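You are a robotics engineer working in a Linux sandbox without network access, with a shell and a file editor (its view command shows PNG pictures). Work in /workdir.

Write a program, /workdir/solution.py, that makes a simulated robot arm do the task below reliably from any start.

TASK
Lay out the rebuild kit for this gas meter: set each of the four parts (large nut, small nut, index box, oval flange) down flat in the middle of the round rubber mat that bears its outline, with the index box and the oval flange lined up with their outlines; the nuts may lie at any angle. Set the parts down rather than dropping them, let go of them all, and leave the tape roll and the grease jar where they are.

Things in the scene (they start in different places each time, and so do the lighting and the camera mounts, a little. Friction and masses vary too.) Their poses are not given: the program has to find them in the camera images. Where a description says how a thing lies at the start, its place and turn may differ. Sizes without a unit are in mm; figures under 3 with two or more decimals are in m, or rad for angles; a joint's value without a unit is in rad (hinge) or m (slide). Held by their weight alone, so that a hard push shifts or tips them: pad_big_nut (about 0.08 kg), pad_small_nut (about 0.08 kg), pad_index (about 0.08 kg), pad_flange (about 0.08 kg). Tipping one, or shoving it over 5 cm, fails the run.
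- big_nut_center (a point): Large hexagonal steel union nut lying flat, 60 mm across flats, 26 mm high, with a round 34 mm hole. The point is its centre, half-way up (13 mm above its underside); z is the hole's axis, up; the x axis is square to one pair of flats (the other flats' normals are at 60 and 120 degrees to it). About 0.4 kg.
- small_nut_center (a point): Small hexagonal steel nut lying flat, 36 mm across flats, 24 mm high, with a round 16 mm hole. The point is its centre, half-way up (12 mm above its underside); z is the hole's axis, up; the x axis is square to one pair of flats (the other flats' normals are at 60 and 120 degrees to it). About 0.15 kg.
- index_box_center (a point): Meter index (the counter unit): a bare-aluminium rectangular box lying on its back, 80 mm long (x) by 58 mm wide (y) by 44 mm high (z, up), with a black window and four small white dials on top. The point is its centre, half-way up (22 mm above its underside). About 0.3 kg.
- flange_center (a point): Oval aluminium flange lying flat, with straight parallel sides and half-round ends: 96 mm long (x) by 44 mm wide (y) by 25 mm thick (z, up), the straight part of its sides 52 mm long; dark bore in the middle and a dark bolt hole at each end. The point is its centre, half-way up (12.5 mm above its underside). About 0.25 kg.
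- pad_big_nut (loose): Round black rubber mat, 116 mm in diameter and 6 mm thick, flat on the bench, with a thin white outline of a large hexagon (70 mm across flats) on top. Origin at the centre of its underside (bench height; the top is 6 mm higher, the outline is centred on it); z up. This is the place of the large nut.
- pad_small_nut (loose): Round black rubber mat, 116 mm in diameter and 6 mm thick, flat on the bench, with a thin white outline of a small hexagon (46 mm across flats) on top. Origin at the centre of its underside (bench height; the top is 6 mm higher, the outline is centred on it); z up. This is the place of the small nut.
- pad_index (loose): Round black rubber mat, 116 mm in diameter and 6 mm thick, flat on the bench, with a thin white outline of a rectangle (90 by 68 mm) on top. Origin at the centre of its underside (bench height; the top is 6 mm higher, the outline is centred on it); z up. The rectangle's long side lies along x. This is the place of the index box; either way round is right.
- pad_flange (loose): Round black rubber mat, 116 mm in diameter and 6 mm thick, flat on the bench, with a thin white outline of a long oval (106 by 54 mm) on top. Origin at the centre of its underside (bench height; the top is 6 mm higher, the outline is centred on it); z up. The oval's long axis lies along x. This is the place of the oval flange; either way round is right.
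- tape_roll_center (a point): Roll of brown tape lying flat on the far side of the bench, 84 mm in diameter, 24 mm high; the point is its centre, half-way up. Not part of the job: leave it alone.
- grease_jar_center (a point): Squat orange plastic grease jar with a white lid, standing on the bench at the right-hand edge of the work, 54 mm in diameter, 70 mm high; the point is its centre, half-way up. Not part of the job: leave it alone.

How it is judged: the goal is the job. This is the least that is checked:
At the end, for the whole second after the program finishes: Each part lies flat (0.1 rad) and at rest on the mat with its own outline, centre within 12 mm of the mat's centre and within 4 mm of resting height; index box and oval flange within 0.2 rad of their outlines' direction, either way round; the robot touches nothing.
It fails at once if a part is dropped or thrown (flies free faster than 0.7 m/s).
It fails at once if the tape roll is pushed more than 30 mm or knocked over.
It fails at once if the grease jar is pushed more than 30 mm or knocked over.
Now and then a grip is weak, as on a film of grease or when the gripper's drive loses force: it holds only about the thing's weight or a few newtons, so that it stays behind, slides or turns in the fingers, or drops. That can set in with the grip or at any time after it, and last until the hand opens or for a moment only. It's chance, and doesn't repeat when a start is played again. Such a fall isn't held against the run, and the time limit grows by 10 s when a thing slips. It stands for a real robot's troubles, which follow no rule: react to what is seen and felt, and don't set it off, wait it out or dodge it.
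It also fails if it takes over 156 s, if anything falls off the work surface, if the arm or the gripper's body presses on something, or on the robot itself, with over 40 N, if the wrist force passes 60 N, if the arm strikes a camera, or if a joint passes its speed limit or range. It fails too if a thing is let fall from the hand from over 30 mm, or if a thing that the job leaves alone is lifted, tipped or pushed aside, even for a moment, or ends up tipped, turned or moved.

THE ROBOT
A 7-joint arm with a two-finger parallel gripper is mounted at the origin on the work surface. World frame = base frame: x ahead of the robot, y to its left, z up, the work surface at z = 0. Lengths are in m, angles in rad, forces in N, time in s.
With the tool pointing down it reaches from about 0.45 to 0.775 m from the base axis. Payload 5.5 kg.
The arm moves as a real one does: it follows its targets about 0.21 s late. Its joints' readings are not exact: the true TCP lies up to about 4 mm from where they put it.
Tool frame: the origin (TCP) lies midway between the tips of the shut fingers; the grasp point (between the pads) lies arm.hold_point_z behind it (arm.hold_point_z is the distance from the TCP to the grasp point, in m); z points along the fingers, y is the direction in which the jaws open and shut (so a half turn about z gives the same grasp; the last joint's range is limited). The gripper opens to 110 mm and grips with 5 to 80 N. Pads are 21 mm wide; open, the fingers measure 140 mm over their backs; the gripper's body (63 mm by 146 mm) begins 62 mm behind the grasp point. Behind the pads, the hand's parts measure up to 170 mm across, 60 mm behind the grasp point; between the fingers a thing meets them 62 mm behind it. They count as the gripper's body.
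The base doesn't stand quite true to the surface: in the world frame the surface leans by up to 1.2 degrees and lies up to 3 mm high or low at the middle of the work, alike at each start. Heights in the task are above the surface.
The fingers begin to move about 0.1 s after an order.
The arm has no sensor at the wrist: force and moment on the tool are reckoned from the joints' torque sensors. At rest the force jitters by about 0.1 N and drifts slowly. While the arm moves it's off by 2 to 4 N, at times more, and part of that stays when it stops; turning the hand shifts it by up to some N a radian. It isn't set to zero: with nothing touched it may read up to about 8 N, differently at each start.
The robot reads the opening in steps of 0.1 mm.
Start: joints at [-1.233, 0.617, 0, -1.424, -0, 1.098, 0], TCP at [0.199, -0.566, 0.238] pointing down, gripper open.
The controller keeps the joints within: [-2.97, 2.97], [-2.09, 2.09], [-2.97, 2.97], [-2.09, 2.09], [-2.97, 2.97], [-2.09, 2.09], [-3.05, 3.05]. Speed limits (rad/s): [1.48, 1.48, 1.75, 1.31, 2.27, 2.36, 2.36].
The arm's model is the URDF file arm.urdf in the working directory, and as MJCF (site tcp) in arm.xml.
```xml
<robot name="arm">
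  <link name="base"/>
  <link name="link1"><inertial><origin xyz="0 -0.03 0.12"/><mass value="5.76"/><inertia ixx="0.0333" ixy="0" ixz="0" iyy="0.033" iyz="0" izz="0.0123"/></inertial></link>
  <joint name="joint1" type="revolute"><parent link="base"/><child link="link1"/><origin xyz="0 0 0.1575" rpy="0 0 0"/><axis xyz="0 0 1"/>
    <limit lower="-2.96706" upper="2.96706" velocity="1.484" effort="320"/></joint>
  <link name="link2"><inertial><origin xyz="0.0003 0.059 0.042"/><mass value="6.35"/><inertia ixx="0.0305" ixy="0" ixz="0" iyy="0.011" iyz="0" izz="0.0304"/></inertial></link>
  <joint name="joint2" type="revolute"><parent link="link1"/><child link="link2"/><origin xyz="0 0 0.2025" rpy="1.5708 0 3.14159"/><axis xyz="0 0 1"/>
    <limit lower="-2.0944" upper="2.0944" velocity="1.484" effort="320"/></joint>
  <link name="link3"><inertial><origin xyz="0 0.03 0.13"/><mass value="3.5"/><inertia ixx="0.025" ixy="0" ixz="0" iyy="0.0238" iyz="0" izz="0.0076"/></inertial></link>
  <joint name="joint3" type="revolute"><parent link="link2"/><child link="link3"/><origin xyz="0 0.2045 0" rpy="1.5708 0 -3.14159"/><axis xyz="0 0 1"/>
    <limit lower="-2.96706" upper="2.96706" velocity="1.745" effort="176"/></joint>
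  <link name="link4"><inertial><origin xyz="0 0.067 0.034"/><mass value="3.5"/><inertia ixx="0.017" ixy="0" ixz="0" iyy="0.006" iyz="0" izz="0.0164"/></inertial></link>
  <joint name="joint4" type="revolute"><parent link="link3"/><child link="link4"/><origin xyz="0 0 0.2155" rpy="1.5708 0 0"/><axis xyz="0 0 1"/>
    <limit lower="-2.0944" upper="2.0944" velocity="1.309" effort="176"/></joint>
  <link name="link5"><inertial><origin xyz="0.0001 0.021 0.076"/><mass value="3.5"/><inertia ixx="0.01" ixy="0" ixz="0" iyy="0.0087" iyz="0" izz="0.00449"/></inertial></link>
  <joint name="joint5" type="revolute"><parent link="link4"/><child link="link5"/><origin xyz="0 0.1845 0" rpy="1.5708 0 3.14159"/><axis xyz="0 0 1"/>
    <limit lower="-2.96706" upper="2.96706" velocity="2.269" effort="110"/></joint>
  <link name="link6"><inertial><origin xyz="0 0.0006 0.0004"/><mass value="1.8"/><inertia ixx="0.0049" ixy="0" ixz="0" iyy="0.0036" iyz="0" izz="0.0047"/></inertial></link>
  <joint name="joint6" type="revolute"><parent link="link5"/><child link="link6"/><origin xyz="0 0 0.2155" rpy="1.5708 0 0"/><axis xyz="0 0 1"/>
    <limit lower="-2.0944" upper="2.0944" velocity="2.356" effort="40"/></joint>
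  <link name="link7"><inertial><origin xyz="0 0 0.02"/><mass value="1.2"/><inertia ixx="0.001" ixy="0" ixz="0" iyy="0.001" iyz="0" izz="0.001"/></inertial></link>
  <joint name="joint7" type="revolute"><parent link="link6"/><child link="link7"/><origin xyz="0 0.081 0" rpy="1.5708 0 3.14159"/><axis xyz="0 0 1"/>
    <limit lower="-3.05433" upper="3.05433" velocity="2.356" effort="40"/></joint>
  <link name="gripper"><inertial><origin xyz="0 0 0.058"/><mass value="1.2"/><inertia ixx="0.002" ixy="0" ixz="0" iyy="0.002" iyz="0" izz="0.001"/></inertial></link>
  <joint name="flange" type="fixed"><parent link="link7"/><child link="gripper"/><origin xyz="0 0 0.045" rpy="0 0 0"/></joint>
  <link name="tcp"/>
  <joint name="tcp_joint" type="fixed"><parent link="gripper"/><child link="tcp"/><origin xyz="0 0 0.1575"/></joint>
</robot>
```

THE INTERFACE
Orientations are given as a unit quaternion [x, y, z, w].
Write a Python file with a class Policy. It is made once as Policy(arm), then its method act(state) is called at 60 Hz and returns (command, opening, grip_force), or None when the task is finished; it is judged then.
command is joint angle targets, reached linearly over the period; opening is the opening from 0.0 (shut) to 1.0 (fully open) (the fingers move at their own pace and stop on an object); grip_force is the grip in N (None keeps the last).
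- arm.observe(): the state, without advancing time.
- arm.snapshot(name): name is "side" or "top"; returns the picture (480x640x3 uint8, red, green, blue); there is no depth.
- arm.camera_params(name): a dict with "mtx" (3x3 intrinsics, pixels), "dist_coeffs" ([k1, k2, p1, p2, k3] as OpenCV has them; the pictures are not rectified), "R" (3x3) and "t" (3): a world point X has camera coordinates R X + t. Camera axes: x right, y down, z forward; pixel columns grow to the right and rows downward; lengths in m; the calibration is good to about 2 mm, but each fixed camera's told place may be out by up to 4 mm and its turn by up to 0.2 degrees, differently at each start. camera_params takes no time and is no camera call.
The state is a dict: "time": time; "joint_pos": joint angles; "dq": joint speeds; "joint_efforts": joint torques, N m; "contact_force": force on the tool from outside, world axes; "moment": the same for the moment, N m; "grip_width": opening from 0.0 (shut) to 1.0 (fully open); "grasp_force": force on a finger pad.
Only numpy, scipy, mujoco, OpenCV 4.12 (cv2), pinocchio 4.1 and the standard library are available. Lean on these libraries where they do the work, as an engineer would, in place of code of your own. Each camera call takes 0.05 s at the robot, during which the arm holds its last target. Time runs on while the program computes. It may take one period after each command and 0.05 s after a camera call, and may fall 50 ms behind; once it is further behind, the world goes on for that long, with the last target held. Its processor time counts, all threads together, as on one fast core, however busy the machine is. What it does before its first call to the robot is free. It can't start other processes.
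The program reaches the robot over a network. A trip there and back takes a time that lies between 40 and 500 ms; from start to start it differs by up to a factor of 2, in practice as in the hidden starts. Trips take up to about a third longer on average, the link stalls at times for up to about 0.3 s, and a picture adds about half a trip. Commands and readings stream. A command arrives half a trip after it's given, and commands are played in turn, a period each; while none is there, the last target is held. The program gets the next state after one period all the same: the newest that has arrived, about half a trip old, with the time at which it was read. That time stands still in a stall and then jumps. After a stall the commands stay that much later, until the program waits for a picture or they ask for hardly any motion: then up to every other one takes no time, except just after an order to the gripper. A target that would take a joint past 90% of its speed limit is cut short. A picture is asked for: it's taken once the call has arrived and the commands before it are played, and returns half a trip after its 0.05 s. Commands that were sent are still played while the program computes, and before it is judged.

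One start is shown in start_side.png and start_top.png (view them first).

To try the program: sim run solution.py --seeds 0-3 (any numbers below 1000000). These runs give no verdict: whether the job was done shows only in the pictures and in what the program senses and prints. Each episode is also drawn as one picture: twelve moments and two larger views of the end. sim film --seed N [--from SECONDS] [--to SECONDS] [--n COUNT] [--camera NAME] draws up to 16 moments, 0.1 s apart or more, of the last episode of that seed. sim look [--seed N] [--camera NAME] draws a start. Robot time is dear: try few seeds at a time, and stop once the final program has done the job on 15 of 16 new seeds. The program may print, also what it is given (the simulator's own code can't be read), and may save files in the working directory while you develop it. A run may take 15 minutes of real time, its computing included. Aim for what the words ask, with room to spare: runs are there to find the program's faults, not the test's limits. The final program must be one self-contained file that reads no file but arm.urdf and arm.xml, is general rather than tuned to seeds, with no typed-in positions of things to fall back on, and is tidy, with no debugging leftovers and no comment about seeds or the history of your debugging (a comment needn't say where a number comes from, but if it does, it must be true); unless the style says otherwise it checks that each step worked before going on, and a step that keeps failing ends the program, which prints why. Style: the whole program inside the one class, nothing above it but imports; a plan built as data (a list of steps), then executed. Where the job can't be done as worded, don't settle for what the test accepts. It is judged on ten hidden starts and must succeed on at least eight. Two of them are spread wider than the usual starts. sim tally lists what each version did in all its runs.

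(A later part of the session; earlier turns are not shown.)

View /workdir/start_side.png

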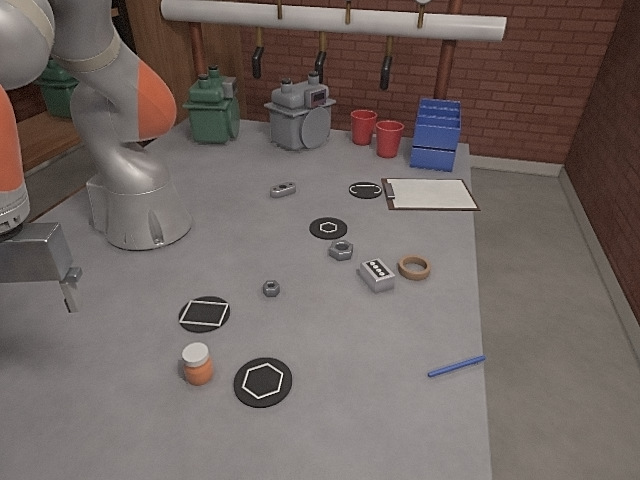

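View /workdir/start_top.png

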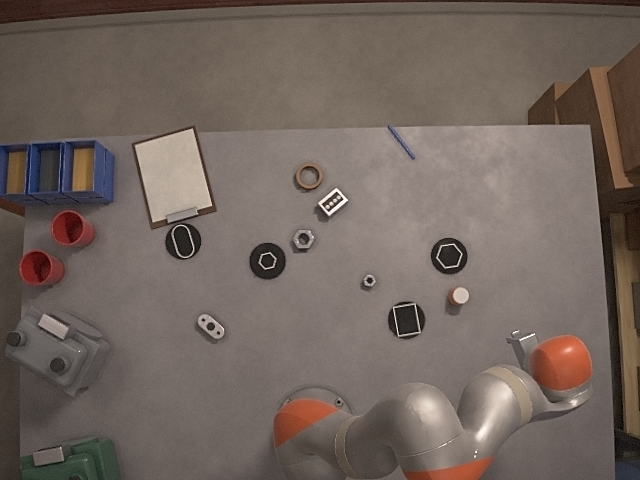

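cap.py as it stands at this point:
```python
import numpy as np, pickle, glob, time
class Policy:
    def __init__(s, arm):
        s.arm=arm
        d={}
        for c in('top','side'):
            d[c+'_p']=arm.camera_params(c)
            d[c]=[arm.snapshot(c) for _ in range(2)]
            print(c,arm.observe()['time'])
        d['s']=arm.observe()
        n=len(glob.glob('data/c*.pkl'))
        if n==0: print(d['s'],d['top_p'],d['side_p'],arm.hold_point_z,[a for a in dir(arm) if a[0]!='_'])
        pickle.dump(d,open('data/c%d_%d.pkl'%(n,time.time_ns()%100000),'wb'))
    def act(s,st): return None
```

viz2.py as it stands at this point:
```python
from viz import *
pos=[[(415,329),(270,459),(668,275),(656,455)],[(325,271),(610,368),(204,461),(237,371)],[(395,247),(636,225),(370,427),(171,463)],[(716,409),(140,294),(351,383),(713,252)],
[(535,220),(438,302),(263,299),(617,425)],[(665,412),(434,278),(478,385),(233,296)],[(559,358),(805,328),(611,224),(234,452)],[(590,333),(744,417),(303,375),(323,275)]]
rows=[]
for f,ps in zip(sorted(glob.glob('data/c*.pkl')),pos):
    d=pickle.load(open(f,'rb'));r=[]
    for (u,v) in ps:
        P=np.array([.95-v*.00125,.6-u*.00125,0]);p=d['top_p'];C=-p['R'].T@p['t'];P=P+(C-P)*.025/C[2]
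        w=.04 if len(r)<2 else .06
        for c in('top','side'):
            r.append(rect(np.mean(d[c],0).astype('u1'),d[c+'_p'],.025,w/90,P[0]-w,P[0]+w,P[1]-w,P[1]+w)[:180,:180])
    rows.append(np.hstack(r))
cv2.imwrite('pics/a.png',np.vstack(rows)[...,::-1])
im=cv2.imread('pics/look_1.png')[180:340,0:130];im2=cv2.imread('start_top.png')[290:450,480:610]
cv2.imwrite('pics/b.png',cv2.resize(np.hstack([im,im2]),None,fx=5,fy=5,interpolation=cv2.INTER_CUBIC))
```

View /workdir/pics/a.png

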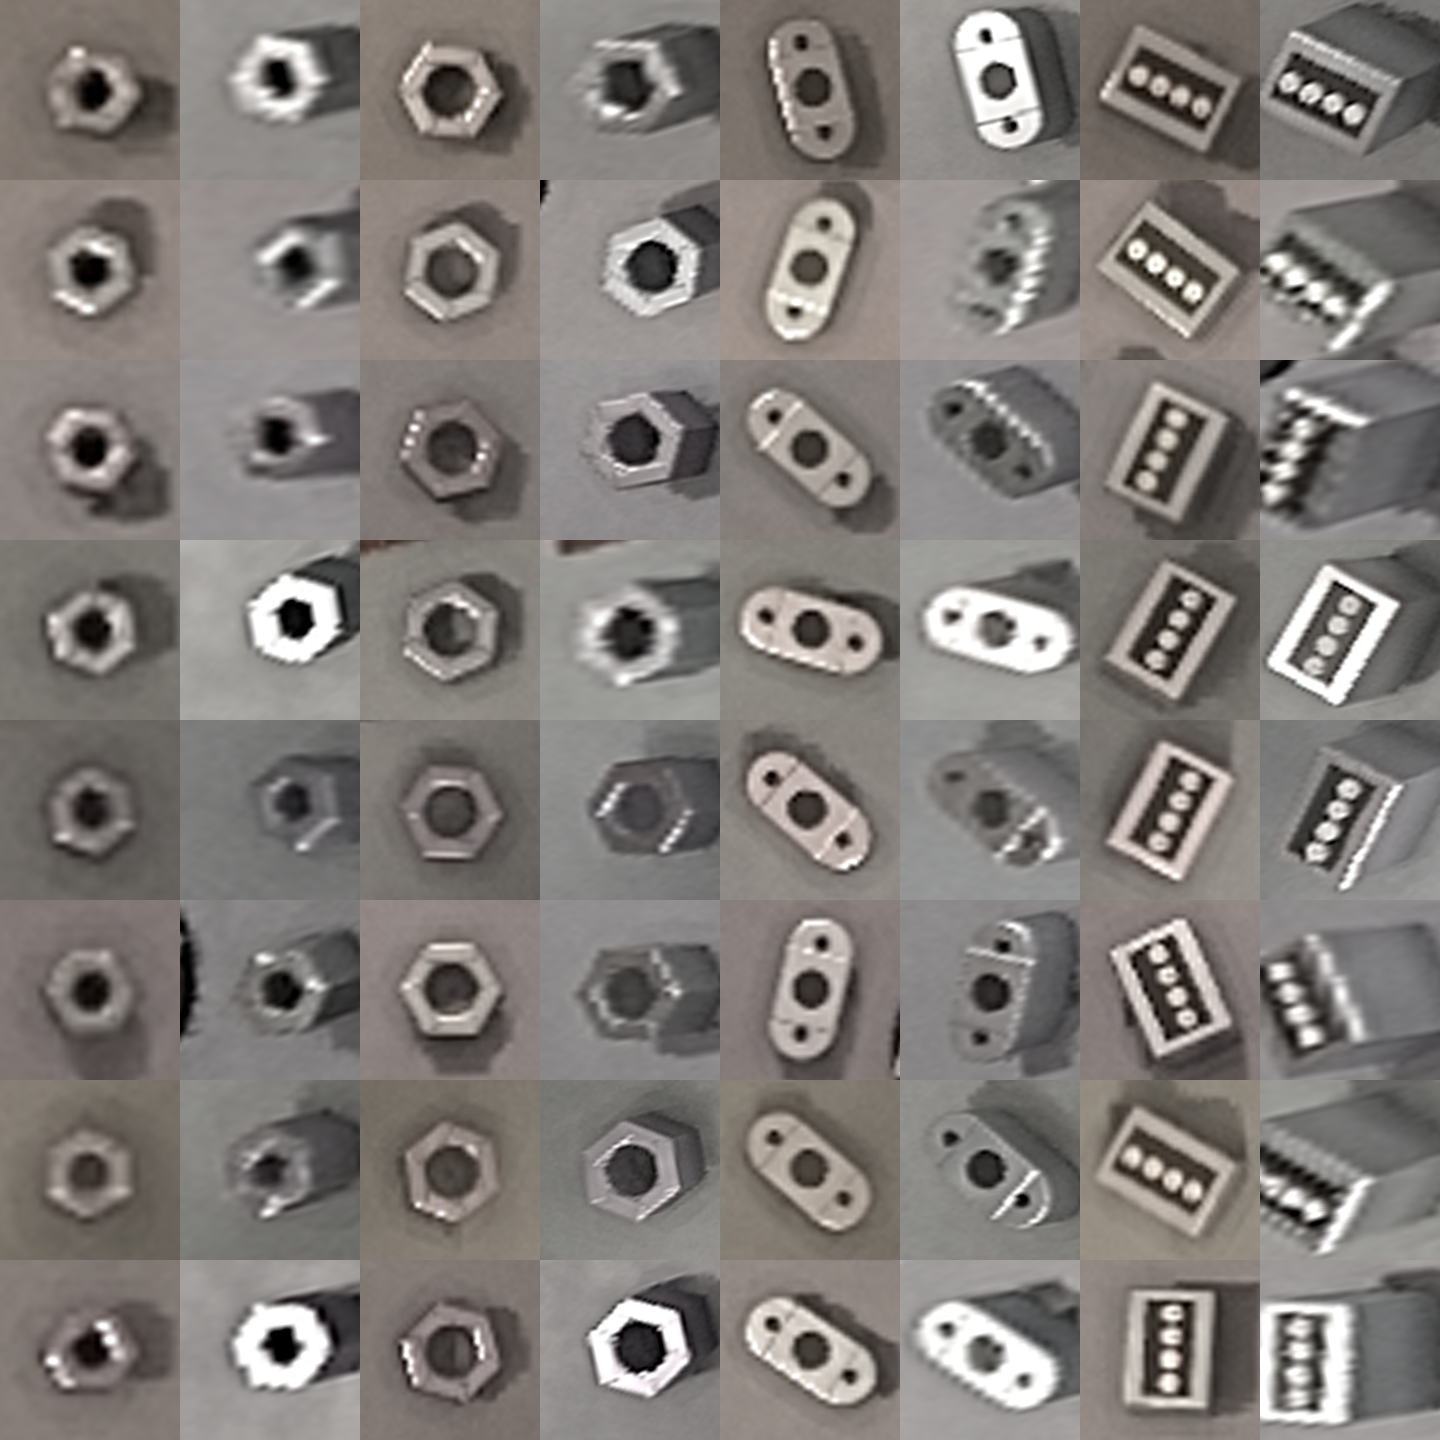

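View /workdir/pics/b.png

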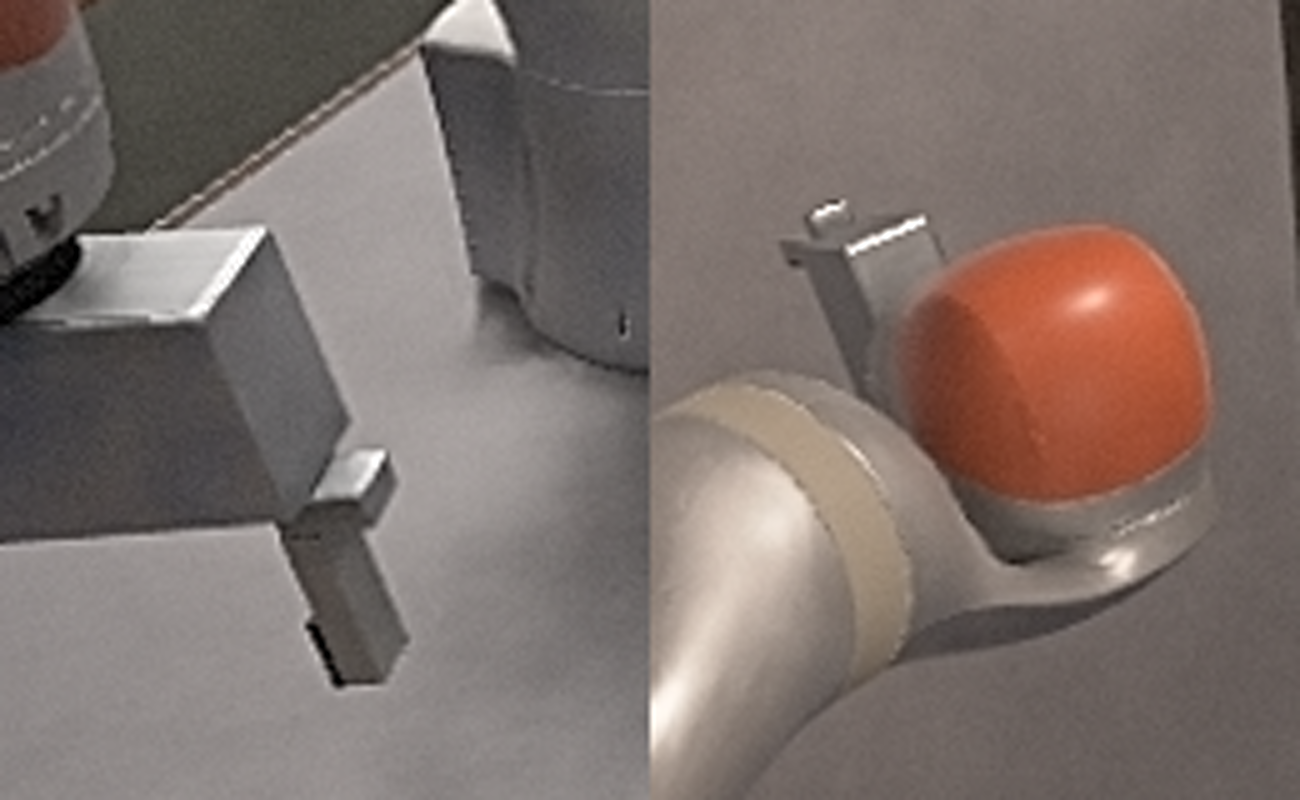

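```bash
cd /workdir; cat > head.txt <<'E'
import cv2
import mujoco
import numpy as np
from scipy.interpolate import CubicSpline
from scipy.optimize import least_squares, linear_sum_assignment, minimize
from scipy.spatial.transform import Rotation


class Policy:
    """Lays the four parts of a gas-meter rebuild kit on their mats.

    The plan is a list of steps. Each step is a generator that yields one command per
    period and raises Policy.Retry when its check fails. A pose is (x, y, yaw).
    """

    # size: length, width, height; turn: symmetry angle; tips: fingertip height in the grasp;
    # holes: (x, radius) of the round dark marks on top.
    PARTS = {
        "index box": dict(shape="box", size=(0.080, 0.058, 0.044), turn=np.pi, tips=0.018, holes=()),
        "oval flange": dict(shape="oval", size=(0.096, 0.044, 0.025), turn=np.pi, tips=0.007,
                            holes=((0.0, 0.0115), (-0.031, 0.005), (0.031, 0.005))),
        "large nut": dict(shape="hex", size=(0.060, 0.060, 0.026), turn=np.pi / 3, tips=0.007,
                          holes=((0.0, 0.017),)),
        "small nut": dict(shape="hex", size=(0.036, 0.036, 0.024), turn=np.pi / 3, tips=0.007,
                          holes=((0.0, 0.008),)),
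    }
    MAT_RADIUS, MAT_HEIGHT, OUTLINE_MARGIN = 0.058, 0.006, 0.005
    JAR_RADIUS, JAR_HEIGHT = 0.027, 0.070
    TAPE_RADIUS, TAPE_HEIGHT = 0.042, 0.024
    MAP_STEP = 0.0025
E
cat > vision.txt <<'E'
    # ------------------------------------------------------------------ geometry

    @staticmethod
    def wrap(angle, period):
        return (angle + period / 2) % period - period / 2

    @staticmethod
    def to_world(pose, points):
        c, s = np.cos(pose[2]), np.sin(pose[2])
        return points @ np.array([[c, s], [-s, c]]) + pose[:2]

    @staticmethod
    def to_local(pose, points):
        c, s = np.cos(pose[2]), np.sin(pose[2])
        return (points - pose[:2]) @ np.array([[c, -s], [s, c]])

    @staticmethod
    def grid(half, step):
        axis = np.arange(-round(half / step), round(half / step) + 1) * step
        return np.stack(np.meshgrid(axis, axis, indexing="ij"), -1)

    def edge_distance(self, name, points):
        """Signed distance from a part's contour, for points in the part's frame."""
        part = self.PARTS[name]
        a, b = part["size"][0] / 2, part["size"][1] / 2
        x, y = np.abs(points[..., 0]), np.abs(points[..., 1])
        if part["shape"] == "box":
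            return np.maximum(x - a, y - b)
        if part["shape"] == "oval":
            return np.hypot(np.maximum(x - (a - b), 0), y) - b
        return np.maximum(y, y / 2 + x * np.sqrt(3) / 2) - b

    def bench_z(self, xy):
        return self.plane[0] + xy @ self.plane[1:]

    def project(self, camera, xy, height):
        """Pixels of points that lie at a height above the bench."""
        cam = self.cameras[camera]
        p = np.concatenate([xy, (self.bench_z(xy) + height)[..., None]], -1) @ cam["R"].T + cam["t"]
        u = p[..., :2] / p[..., 2:]
        x, y = u[..., 0], u[..., 1]
        k1, k2, p1, p2, k3 = cam["dist_coeffs"]
        r2 = x * x + y * y
        radial = 1 + r2 * (k1 + r2 * (k2 + r2 * k3))
        u = np.stack([x * radial + 2 * p1 * x * y + p2 * (r2 + 2 * x * x),
                      y * radial + 2 * p2 * x * y + p1 * (r2 + 2 * y * y)], -1)
        return u @ cam["mtx"][:2, :2].T + cam["mtx"][:2, 2]

    def sample(self, image, xy, height, camera="top"):
        """The image's values at points that lie at a height above the bench."""
        pixels = self.project(camera, xy, height).astype(np.float32)
        values = cv2.remap(image, pixels.reshape(len(xy), -1, 2), None, cv2.INTER_LINEAR,
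                           borderMode=cv2.BORDER_REPLICATE)
        return values.reshape(xy.shape[:-1] + image.shape[2:])

    # ------------------------------------------------------------------ vision

    def photograph(self, camera, count=2):
        """An averaged picture, in colour and as log brightness."""
        colour = np.mean([self.arm.snapshot(camera) for _ in range(count)], 0).astype(np.float32)
        return colour, np.log(colour.mean(2) + 20)

    @staticmethod
    def correlation(a, b):
        a, b = a - a.mean(), b - b.mean()
        return float(a @ b / (np.linalg.norm(a) * np.linalg.norm(b) + 1e-9))

    def peaks(self, score, count, spacing):
        """Map cells of the highest scores inside the work area, some way apart."""
        score, found = np.where(self.work_area, score, -np.inf), []
        for _ in range(count):
            cell = np.unravel_index(np.argmax(score), score.shape)
            found.append(cell)
            score[np.linalg.norm(self.map - self.map[cell], axis=-1) < spacing] = -np.inf
        return found

    def fit_pattern(self, image, points, pattern, height, pose):
        """The nearby pose at which a pattern matches best, and its correlation there."""
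        def cost(p):
            return -self.correlation(self.sample(image, self.to_world(p, points), height), pattern)
        simplex = np.vstack([pose, pose + np.diag([0.002, 0.002, 0.1])])
        fit = minimize(cost, pose, method="Nelder-Mead",
                       options=dict(initial_simplex=simplex, xatol=2e-3, fatol=2e-4, maxfev=120))
        return fit.x, -fit.fun

    def fit_rim(self, image, centre, camera="top"):
        """A mat's centre from its rim, and the share of the rim that was seen."""
        angles = np.linspace(0, 2 * np.pi, 90, endpoint=False)
        rays = np.stack([np.cos(angles), np.sin(angles)], -1)
        for span in (0.020, 0.006):
            radii = self.MAT_RADIUS + np.arange(-span, span, 0.0005)
            values = self.sample(image, centre + rays[:, None] * radii[:, None], self.MAT_HEIGHT / 2, camera)
            inner, outer = np.exp(values[:, :-6]), np.exp(values[:, 6:])
            bench = np.median(outer[:, -1])
            rise = (np.minimum(outer, bench) - inner) * (inner < 0.7 * bench)
            seen = rise.max(1) > 0.15 * bench
            if seen.sum() < 20:
                return centre, 0.0
            rim = (centre + rays * radii[3:-3][rise.argmax(1)][:, None])[seen]
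            fit = least_squares(lambda c: np.linalg.norm(rim - c, axis=1) - self.MAT_RADIUS, centre,
                                loss="cauchy", f_scale=0.0015)
            centre = fit.x
        return centre, np.sum(np.abs(fit.fun) < 0.003) / len(rays)

    def fit_outline(self, image, name, centre):
        """The pose of a part's outline on the mat at `centre`, and how well it matches."""
        points = self.grid(self.MAT_RADIUS, 0.002).reshape(-1, 2)
        points = points[np.linalg.norm(points, axis=1) < self.MAT_RADIUS - 0.004]
        pattern = np.exp(-((self.edge_distance(name, points) - self.OUTLINE_MARGIN) / 0.003) ** 2)
        poses = [np.array([*centre, yaw]) for yaw in np.arange(0, self.PARTS[name]["turn"], 0.1)]
        start = max(poses, key=lambda pose: self.correlation(
            self.sample(image, self.to_world(pose, points), self.MAT_HEIGHT), pattern))
        return self.fit_pattern(image, points, pattern, self.MAT_HEIGHT, start)

    def find_mats(self, image):
        """Finds the dark discs and tells them apart by their outlines."""
        flat = cv2.morphologyEx(self.sample(image, self.map, self.MAT_HEIGHT), cv2.MORPH_OPEN, np.ones((5, 5)))
        disc = (np.linalg.norm(self.grid(0.070, self.MAP_STEP), axis=-1) > self.MAT_RADIUS).astype(np.float32)
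        score = cv2.filter2D(flat, -1, disc - disc.mean())
        rims = [self.fit_rim(image, self.map[cell]) for cell in self.peaks(score, 6, 0.09)]
        centres = [centre for centre, share in rims if share > 0.5]
        if len(centres) < len(self.PARTS):
            raise self.Retry(f"only {len(centres)} mats are visible")
        fits = [[self.fit_outline(image, name, centre) for centre in centres] for name in self.PARTS]
        _, choice = linear_sum_assignment([[match for _, match in row] for row in fits], maximize=True)
        mats = {}
        for name, row, k in zip(self.PARTS, fits, choice):
            pose, match = row[k]
            if match < 0.5:
                raise self.Retry(f"no mat shows the outline of the {name}")
            mats[name] = np.array([*centres[k], pose[2]])
        return mats

    def top_pattern(self, name, points):
        """How a part's top looks: 1 on bare metal, less beside it, 0 in holes and the window."""
        def inside(distance):
            return 0.5 - 0.5 * np.tanh(distance / 0.0015)
        x, y = points[..., 0], points[..., 1]
        pattern = 0.4 + 0.6 * inside(self.edge_distance(name, points))
        for at, radius in self.PARTS[name]["holes"]:
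            pattern -= inside(np.hypot(x - at, y) - radius)
        if self.PARTS[name]["shape"] == "box":
            pattern -= 1.2 * inside(np.maximum(np.abs(x) - 0.032, np.abs(y) - 0.016))
            for at in (-0.0225, -0.0075, 0.0075, 0.0225):
                pattern += 1.4 * inside(np.hypot(x - at, y) - 0.0055)
        return pattern

    def find_part(self, image, name, others):
        """The pose of a part lying flat, away from the other parts, and how well it matches."""
        part = self.PARTS[name]
        height, half = part["size"][2], np.hypot(*part["size"][:2]) / 2 + 0.005
        flat = self.sample(image, self.map, height)
        flat = np.clip(flat - cv2.GaussianBlur(flat, None, 5), -0.25, 0.25)
        cells, yaws, scores = self.grid(half, self.MAP_STEP), np.arange(0, part["turn"] - 0.01, np.pi / 18), []
        for yaw in yaws:
            local = self.to_local(np.array([0, 0, yaw]), cells)
            mask, pattern = self.edge_distance(name, local) < 0.004, self.top_pattern(name, local)
            scores.append(cv2.filter2D(flat, -1, ((pattern - pattern[mask].mean()) * mask).astype(np.float32)))
        score = np.max(scores, 0)
        for other, pose in others.items():
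            score[self.edge_distance(other, self.to_local(pose, self.map)) < 0.012] = -np.inf

        points = self.grid(half, part["size"][1] / 30).reshape(-1, 2)
        points = points[self.edge_distance(name, points) < 0.004]
        pattern, fits = self.top_pattern(name, points), []
        for cell in self.peaks(score, 6, 0.02):
            start = np.array([*self.map[cell], yaws[np.argmax([s[cell] for s in scores])]])
            level = height + self.support(start)
            pose, match = self.fit_pattern(image, points, pattern, level, start)
            metal = self.sample(image, self.to_world(pose, points[pattern > 0.9]), level)
            around = self.sample(image, pose[:2] + self.grid(0.1, 0.01), 0.0)
            too_dark = np.mean(metal < np.percentile(around, 70) - 0.4)
            fits.append((pose, match - 2 * too_dark))
        self.dbg = sorted([(round(m, 2), p.round(3)) for p, m in fits], key=lambda a: -a[0])
        return max(fits, key=lambda fit: fit[1])

    def support(self, pose):
        """Height of what a part at this pose rests on."""
        on_mat = any(np.linalg.norm(pose[:2] - mat[:2]) < self.MAT_RADIUS for mat in self.mats.values())
        return self.MAT_HEIGHT if on_mat else 0.0

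    def find_parts(self, image):
        parts = {}
        for name in self.PARTS:
            pose, match = self.find_part(image, name, parts)
            if match < 0.5:
                raise self.Retry(f"the {name} is not seen lying flat within reach")
            parts[name] = pose
        return parts

    def find_bystanders(self, colour, image):
        """The tape roll and the jar, each as (centre, radius, height)."""
        warmth = (colour[..., 0] - colour[..., 2]) / (colour.sum(2) + 30)
        radius = np.linalg.norm(self.grid(0.052, self.MAP_STEP), axis=-1)

        def contrast(flat, inside, outside):
            return cv2.filter2D(flat, -1, (inside / inside.sum() - outside / outside.sum()).astype(np.float32))

        flat = self.sample(warmth, self.map, self.TAPE_HEIGHT)
        ring = np.abs(radius - self.TAPE_RADIUS + 0.005) < 0.005
        tape = np.minimum(contrast(flat, ring, radius < 0.022), contrast(flat, ring, radius > 0.050))
        tape = self.map[self.peaks(tape, 1, 0)[0]]
        lid, beside = radius < self.JAR_RADIUS - 0.003, np.abs(radius - self.JAR_RADIUS - 0.006) < 0.004
        white = contrast(self.sample(image, self.map, self.JAR_HEIGHT), lid, beside)
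        orange = cv2.dilate(self.sample(warmth, self.map, self.JAR_HEIGHT), (radius < 0.04).astype(np.uint8))
        white[np.linalg.norm(self.map - tape, axis=-1) < self.TAPE_RADIUS + self.JAR_RADIUS] = 0
        jar = self.map[self.peaks(np.maximum(white, 0) * orange, 1, 0)[0]]
        return [(tape, self.TAPE_RADIUS, self.TAPE_HEIGHT), (jar, self.JAR_RADIUS, self.JAR_HEIGHT)]

    def calibrate(self, side_image):
        """Adjusts the bench plane and the cameras' poses until both views of the mats agree."""
        centres = np.array([mat[:2] for mat in self.mats.values()])
        rims = [self.fit_rim(side_image, centre, "side") for centre in centres]
        seen = np.array([share > 0.4 for _, share in rims], float)
        height = self.MAT_HEIGHT / 2
        top = self.project("top", centres, height)
        side = self.project("side", np.array([centre for centre, _ in rims]), height)
        told = {name: self.arm.camera_params(name) for name in self.cameras}
        spread = np.r_[[0.002] * 3, [0.003] * 3, [0.002] * 3, [0.003] * 3, 0.003, 0.015, 0.015]

        def residuals(x):
            change, xy = x[:15] * spread, centres + x[15:].reshape(-1, 2) * 0.003
            for (name, cam), (turn, shift) in zip(told.items(), change[:12].reshape(2, 2, 3)):
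                rotation = Rotation.from_rotvec(turn).as_matrix()
                self.cameras[name] = dict(cam, R=rotation @ cam["R"], t=rotation @ cam["t"] + shift)
            self.plane = np.array([change[12] - change[13:] @ centres.mean(0), *change[13:]])
            return np.r_[x[:15], (self.project("top", xy, height) - top).ravel() / 0.3,
                         ((self.project("side", xy, height) - side) * seen[:, None]).ravel() / 0.3]

        best = least_squares(residuals, np.zeros(15 + centres.size), loss="soft_l1", f_scale=2.0).x
        self.dbg = residuals(best).round(1), [round(s, 2) for _, s in rims]
        for mat, shift in zip(self.mats.values(), best[15:].reshape(-1, 2)):
            mat[:2] += shift * 0.003
E
cat > init0.txt <<'E'
    class Retry(Exception): pass
    def __init__(self, arm):
        self.arm = arm
        self.cameras = {name: arm.camera_params(name) for name in ("top", "side")}
        self.plane = np.zeros(3)
        self.map = self.grid(0.85, self.MAP_STEP)[360:]
        x, y = self.map[..., 0], self.map[..., 1]
        self.work_area = (np.hypot(x, y) > 0.36) & (np.hypot(x, y) < 0.85) & (np.abs(np.arctan2(y, x)) < 1.15)
E
cat head.txt init0.txt vision.txt > v.py
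cat > tv.py <<'E'
import pickle,glob,time,sys,numpy as np,cv2
from v import Policy
cv2.setNumThreads(1)
class A:
    def __init__(s,d):s.d=d;s.i=0
    def camera_params(s,n):return s.d[n+'_p']
    def snapshot(s,n):s.i+=1;return s.d[n][s.i%2]
rows=[]
for f in sorted(glob.glob('data/c*.pkl')):
    p=Policy(A(pickle.load(open(f,'rb'))));t=time.process_time()
    col,im=p.photograph('top');p.mats=p.find_mats(im);t1=time.process_time()
    m0=np.array(list(p.mats.values()))
    p.calibrate(p.photograph('side')[1]);t2=time.process_time()
    print(f,'plane',(p.bench_z(np.array([.58,0]))*1e3).round(1),p.plane[1:].round(4),p.dbg[1],np.abs(p.dbg[0]).max(),((np.array(list(p.mats.values()))-m0).mean(0)*1e3).round(1))
    print('  outl',[round(p.fit_outline(im,n,m[:2])[1],2) for n,m in p.mats.items()])
    parts={};t2=time.process_time()
    for n in p.PARTS:
        parts[n],m=p.find_part(im,n,parts);print('  ',n,[a for a,_ in p.dbg])
    t3=time.process_time();by=p.find_bystanders(col,im);print('   t',t1-t,t3-t2,time.process_time()-t3)
    r=[]
    for n,ps in list(parts.items())+list(p.mats.items()):
        mat=len(r)>3
        g=p.grid(.064,.0008);c=p.sample(col,g+ps[:2],.006 if mat else p.PARTS[n]['size'][2]).copy()
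        c[np.abs(p.edge_distance(n,p.to_local(ps,g+ps[:2]))-(.005 if mat else .003))<.0004]=(255,0,0);r.append(c)
    for c0,rad,h in by:
        c=p.sample(col,g+c0,h).copy();c[np.abs(np.linalg.norm(g,axis=-1)-rad)<.0004]=(0,255,0);r.append(c)
    rows.append(np.hstack(r))
cv2.imwrite('pics/a.png',np.vstack(rows)[...,::-1].astype('u1'))
E
OMP_NUM_THREADS=1 python3 tv.py
```

View /workdir/pics/a.png

```text
data/c0_87757.pkl plane 0.2 [0.012 0.005] [np.float64(0.61), np.float64(1.0), np.float64(0.6), np.float64(0.69)] 1.0 [ 2.9 -0.8  0. ]
  outl [np.float64(0.96), np.float64(0.95), np.float64(0.95), np.float64(0.95)]
   index box [np.float64(0.86), np.float64(0.53), np.float64(0.51), np.float64(0.44), np.float64(-0.52), np.float64(-0.58)]
   oval flange [np.float64(0.89), np.float64(0.28), np.float64(0.12), np.float64(-0.23), np.float64(-0.26), np.float64(-0.32)]
   large nut [np.float64(0.92), np.float64(0.31), np.float64(0.14), np.float64(0.08), np.float64(-0.28), np.float64(-0.52)]
   small nut [np.float64(0.83), np.float64(-0.38), np.float64(-0.45), np.float64(-0.47), np.float64(-0.74), np.float64(-0.91)]
   t 0.35672226999999995 0.9256232799999999 0.09457489000000008
data/c1_1386.pkl plane 0.4 [0.0037 0.0167] [np.float64(0.86), np.float64(0.93), np.float64(0.68), np.float64(0.66)] 1.1 [ 1.1 -5.9  0. ]
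  outl [np.float64(0.96), np.float64(0.94), np.float64(0.96), np.float64(0.94)]
   index box [np.float64(0.84), np.float64(0.45), np.float64(0.42), np.float64(0.25), np.float64(-0.52), np.float64(-0.54)]
   oval flange [np.float64(0.93), np.float64(0.28), np.float64(0.19), np.float64(0.15), np.float64(-0.26), np.float64(-0.32)]
   large nut [np.float64(0.91), np.float64(0.14), np.float64(0.13), np.float64(-0.35), np.float64(-0.45), np.float64(-0.6)]
   small nut [np.float64(0.84), np.float64(-0.4), np.float64(-0.44), np.float64(-0.79), np.float64(-0.85), np.float64(-0.88)]
   t 0.34411605 0.9348206490000002 0.10048644000000007
data/c2_97406.pkl plane -0.1 [0.002  0.0009] [np.float64(0.96), np.float64(0.69), np.float64(0.8), np.float64(0.9)] 0.7 [4.1 1.3 0. ]
  outl [np.float64(0.94), np.float64(0.94), np.float64(0.95), np.float64(0.96)]
   index box [np.float64(0.85), np.float64(0.44), np.float64(0.38), np.float64(0.05), np.float64(-0.53), np.float64(-0.61)]
   oval flange [np.float64(0.92), np.float64(0.34), np.float64(0.08), np.float64(-0.32), np.float64(-0.34), np.float64(-0.58)]
   large nut [np.float64(0.86), np.float64(0.06), np.float64(0.06), np.float64(-0.02), np.float64(-0.26), np.float64(-0.5)]
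   small nut [np.float64(0.83), np.float64(-0.31), np.float64(-0.55), np.float64(-0.66), np.float64(-0.82), np.float64(-0.89)]
   t 0.4066216599999999 0.9830773399999995 0.10433363000000018
data/c3_61345.pkl plane -0.8 [0.0013 0.0071] [np.float64(0.72), np.float64(0.58), np.float64(0.77), np.float64(0.77)] 2.2 [ 0.1 -0.6  0. ]
  outl [np.float64(0.94), np.float64(0.95), np.float64(0.96), np.float64(0.94)]
   index box [np.float64(0.89), np.float64(0.47), np.float64(0.43), np.float64(0.35), np.float64(-0.54), np.float64(-0.63)]
   oval flange [np.float64(0.92), np.float64(0.35), np.float64(0.2), np.float64(0.13), np.float64(0.13), np.float64(-0.47)]
   large nut [np.float64(0.86), np.float64(0.15), np.float64(0.14), np.float64(0.05), np.float64(-0.01), np.float64(-0.35)]
   small nut [np.float64(0.9), np.float64(-0.71), np.float64(-0.8), np.float64(-0.83), np.float64(-0.87), np.float64(-0.87)]
   t 0.35995898000000004 0.8483818200000002 0.08696501000000012
data/c4_36867.pkl plane -0.5 [0.0011 0.0171] [np.float64(0.74), np.float64(0.6), np.float64(1.0), np.float64(0.63)] 1.1 [ 1.5 -2.8  0. ]
  outl [np.float64(0.93), np.float64(0.93), np.float64(0.95), np.float64(0.95)]
   index box [np.float64(0.88), np.float64(0.51), np.float64(0.44), np.float64(0.44), np.float64(-0.54), np.float64(-0.65)]
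   oval flange [np.float64(0.92), np.float64(0.24), np.float64(0.14), np.float64(0.12), np.float64(-0.37), np.float64(-0.48)]
   large nut [np.float64(0.88), np.float64(0.16), np.float64(0.07), np.float64(-0.3), np.float64(-0.62), np.float64(-0.63)]
   small nut [np.float64(0.88), np.float64(-0.47), np.float64(-0.8), np.float64(-0.81), np.float64(-0.82), np.float64(-0.85)]
   t 0.3385009290000003 0.8361640399999999 0.09289826000000012
data/c5_35442.pkl plane 2.3 [0.0153 0.0069] [np.float64(0.69), np.float64(0.68), np.float64(0.69), np.float64(0.99)] 1.0 [-0.9 -0.6  0. ]
  outl [np.float64(0.94), np.float64(0.95), np.float64(0.96), np.float64(0.95)]
   index box [np.float64(0.87), np.float64(0.45), np.float64(0.42), np.float64(0.37), np.float64(-0.0), np.float64(-0.5)]
   oval flange [np.float64(0.94), np.float64(0.1), np.float64(0.06), np.float64(0.02), np.float64(-0.24), np.float64(-0.41)]
   large nut [np.float64(0.9), np.float64(0.22), np.float64(0.03), np.float64(-0.01), np.float64(-0.18), np.float64(-0.48)]
   small nut [np.float64(0.83), np.float64(-0.71), np.float64(-0.81), np.float64(-0.88), np.float64(-0.93), np.float64(-0.95)]
   t 0.38436287000000124 0.9317691700000008 0.09355773999999961
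data/c6_10980.pkl plane -0.2 [0.0004 0.0019] [np.float64(0.66), np.float64(0.7), np.float64(0.66), np.float64(1.0)] 0.4 [-0.1  1.6  0. ]
  outl [np.float64(0.96), np.float64(0.96), np.float64(0.96), np.float64(0.95)]
   index box [np.float64(0.86), np.float64(0.45), np.float64(0.38), np.float64(0.35), np.float64(-0.54), np.float64(-0.57)]
   oval flange [np.float64(0.94), np.float64(0.16), np.float64(0.15), np.float64(-0.26), np.float64(-0.29), np.float64(-0.37)]
   large nut [np.float64(0.91), np.float64(0.23), np.float64(0.12), np.float64(-0.3), np.float64(-0.46), np.float64(-0.48)]
   small nut [np.float64(0.9), np.float64(-0.47), np.float64(-0.5), np.float64(-0.73), np.float64(-0.74), np.float64(-0.8)]
   t 0.34019091000000046 0.9157848690000012 0.0946138199999993
data/c6_42090.pkl plane -0.4 [-0.001   0.0108] [np.float64(0.66), np.float64(0.77), np.float64(0.57), np.float64(1.0)] 0.7 [ 0.1 -0.1  0. ]
  outl [np.float64(0.94), np.float64(0.94), np.float64(0.94), np.float64(0.95)]
   index box [np.float64(0.84), np.float64(0.46), np.float64(0.17), np.float64(0.16), np.float64(-0.54), np.float64(-0.59)]
   oval flange [np.float64(0.92), np.float64(0.19), np.float64(0.12), np.float64(0.11), np.float64(-0.37), np.float64(-0.46)]
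   large nut [np.float64(0.84), np.float64(0.14), np.float64(0.07), np.float64(0.03), np.float64(0.03), np.float64(-0.24)]
   small nut [np.float64(0.79), np.float64(-0.75), np.float64(-0.81), np.float64(-0.82), np.float64(-0.86), np.float64(-0.88)]
   t 0.38063192999999984 0.9113237900000009 0.0946972499999994
```

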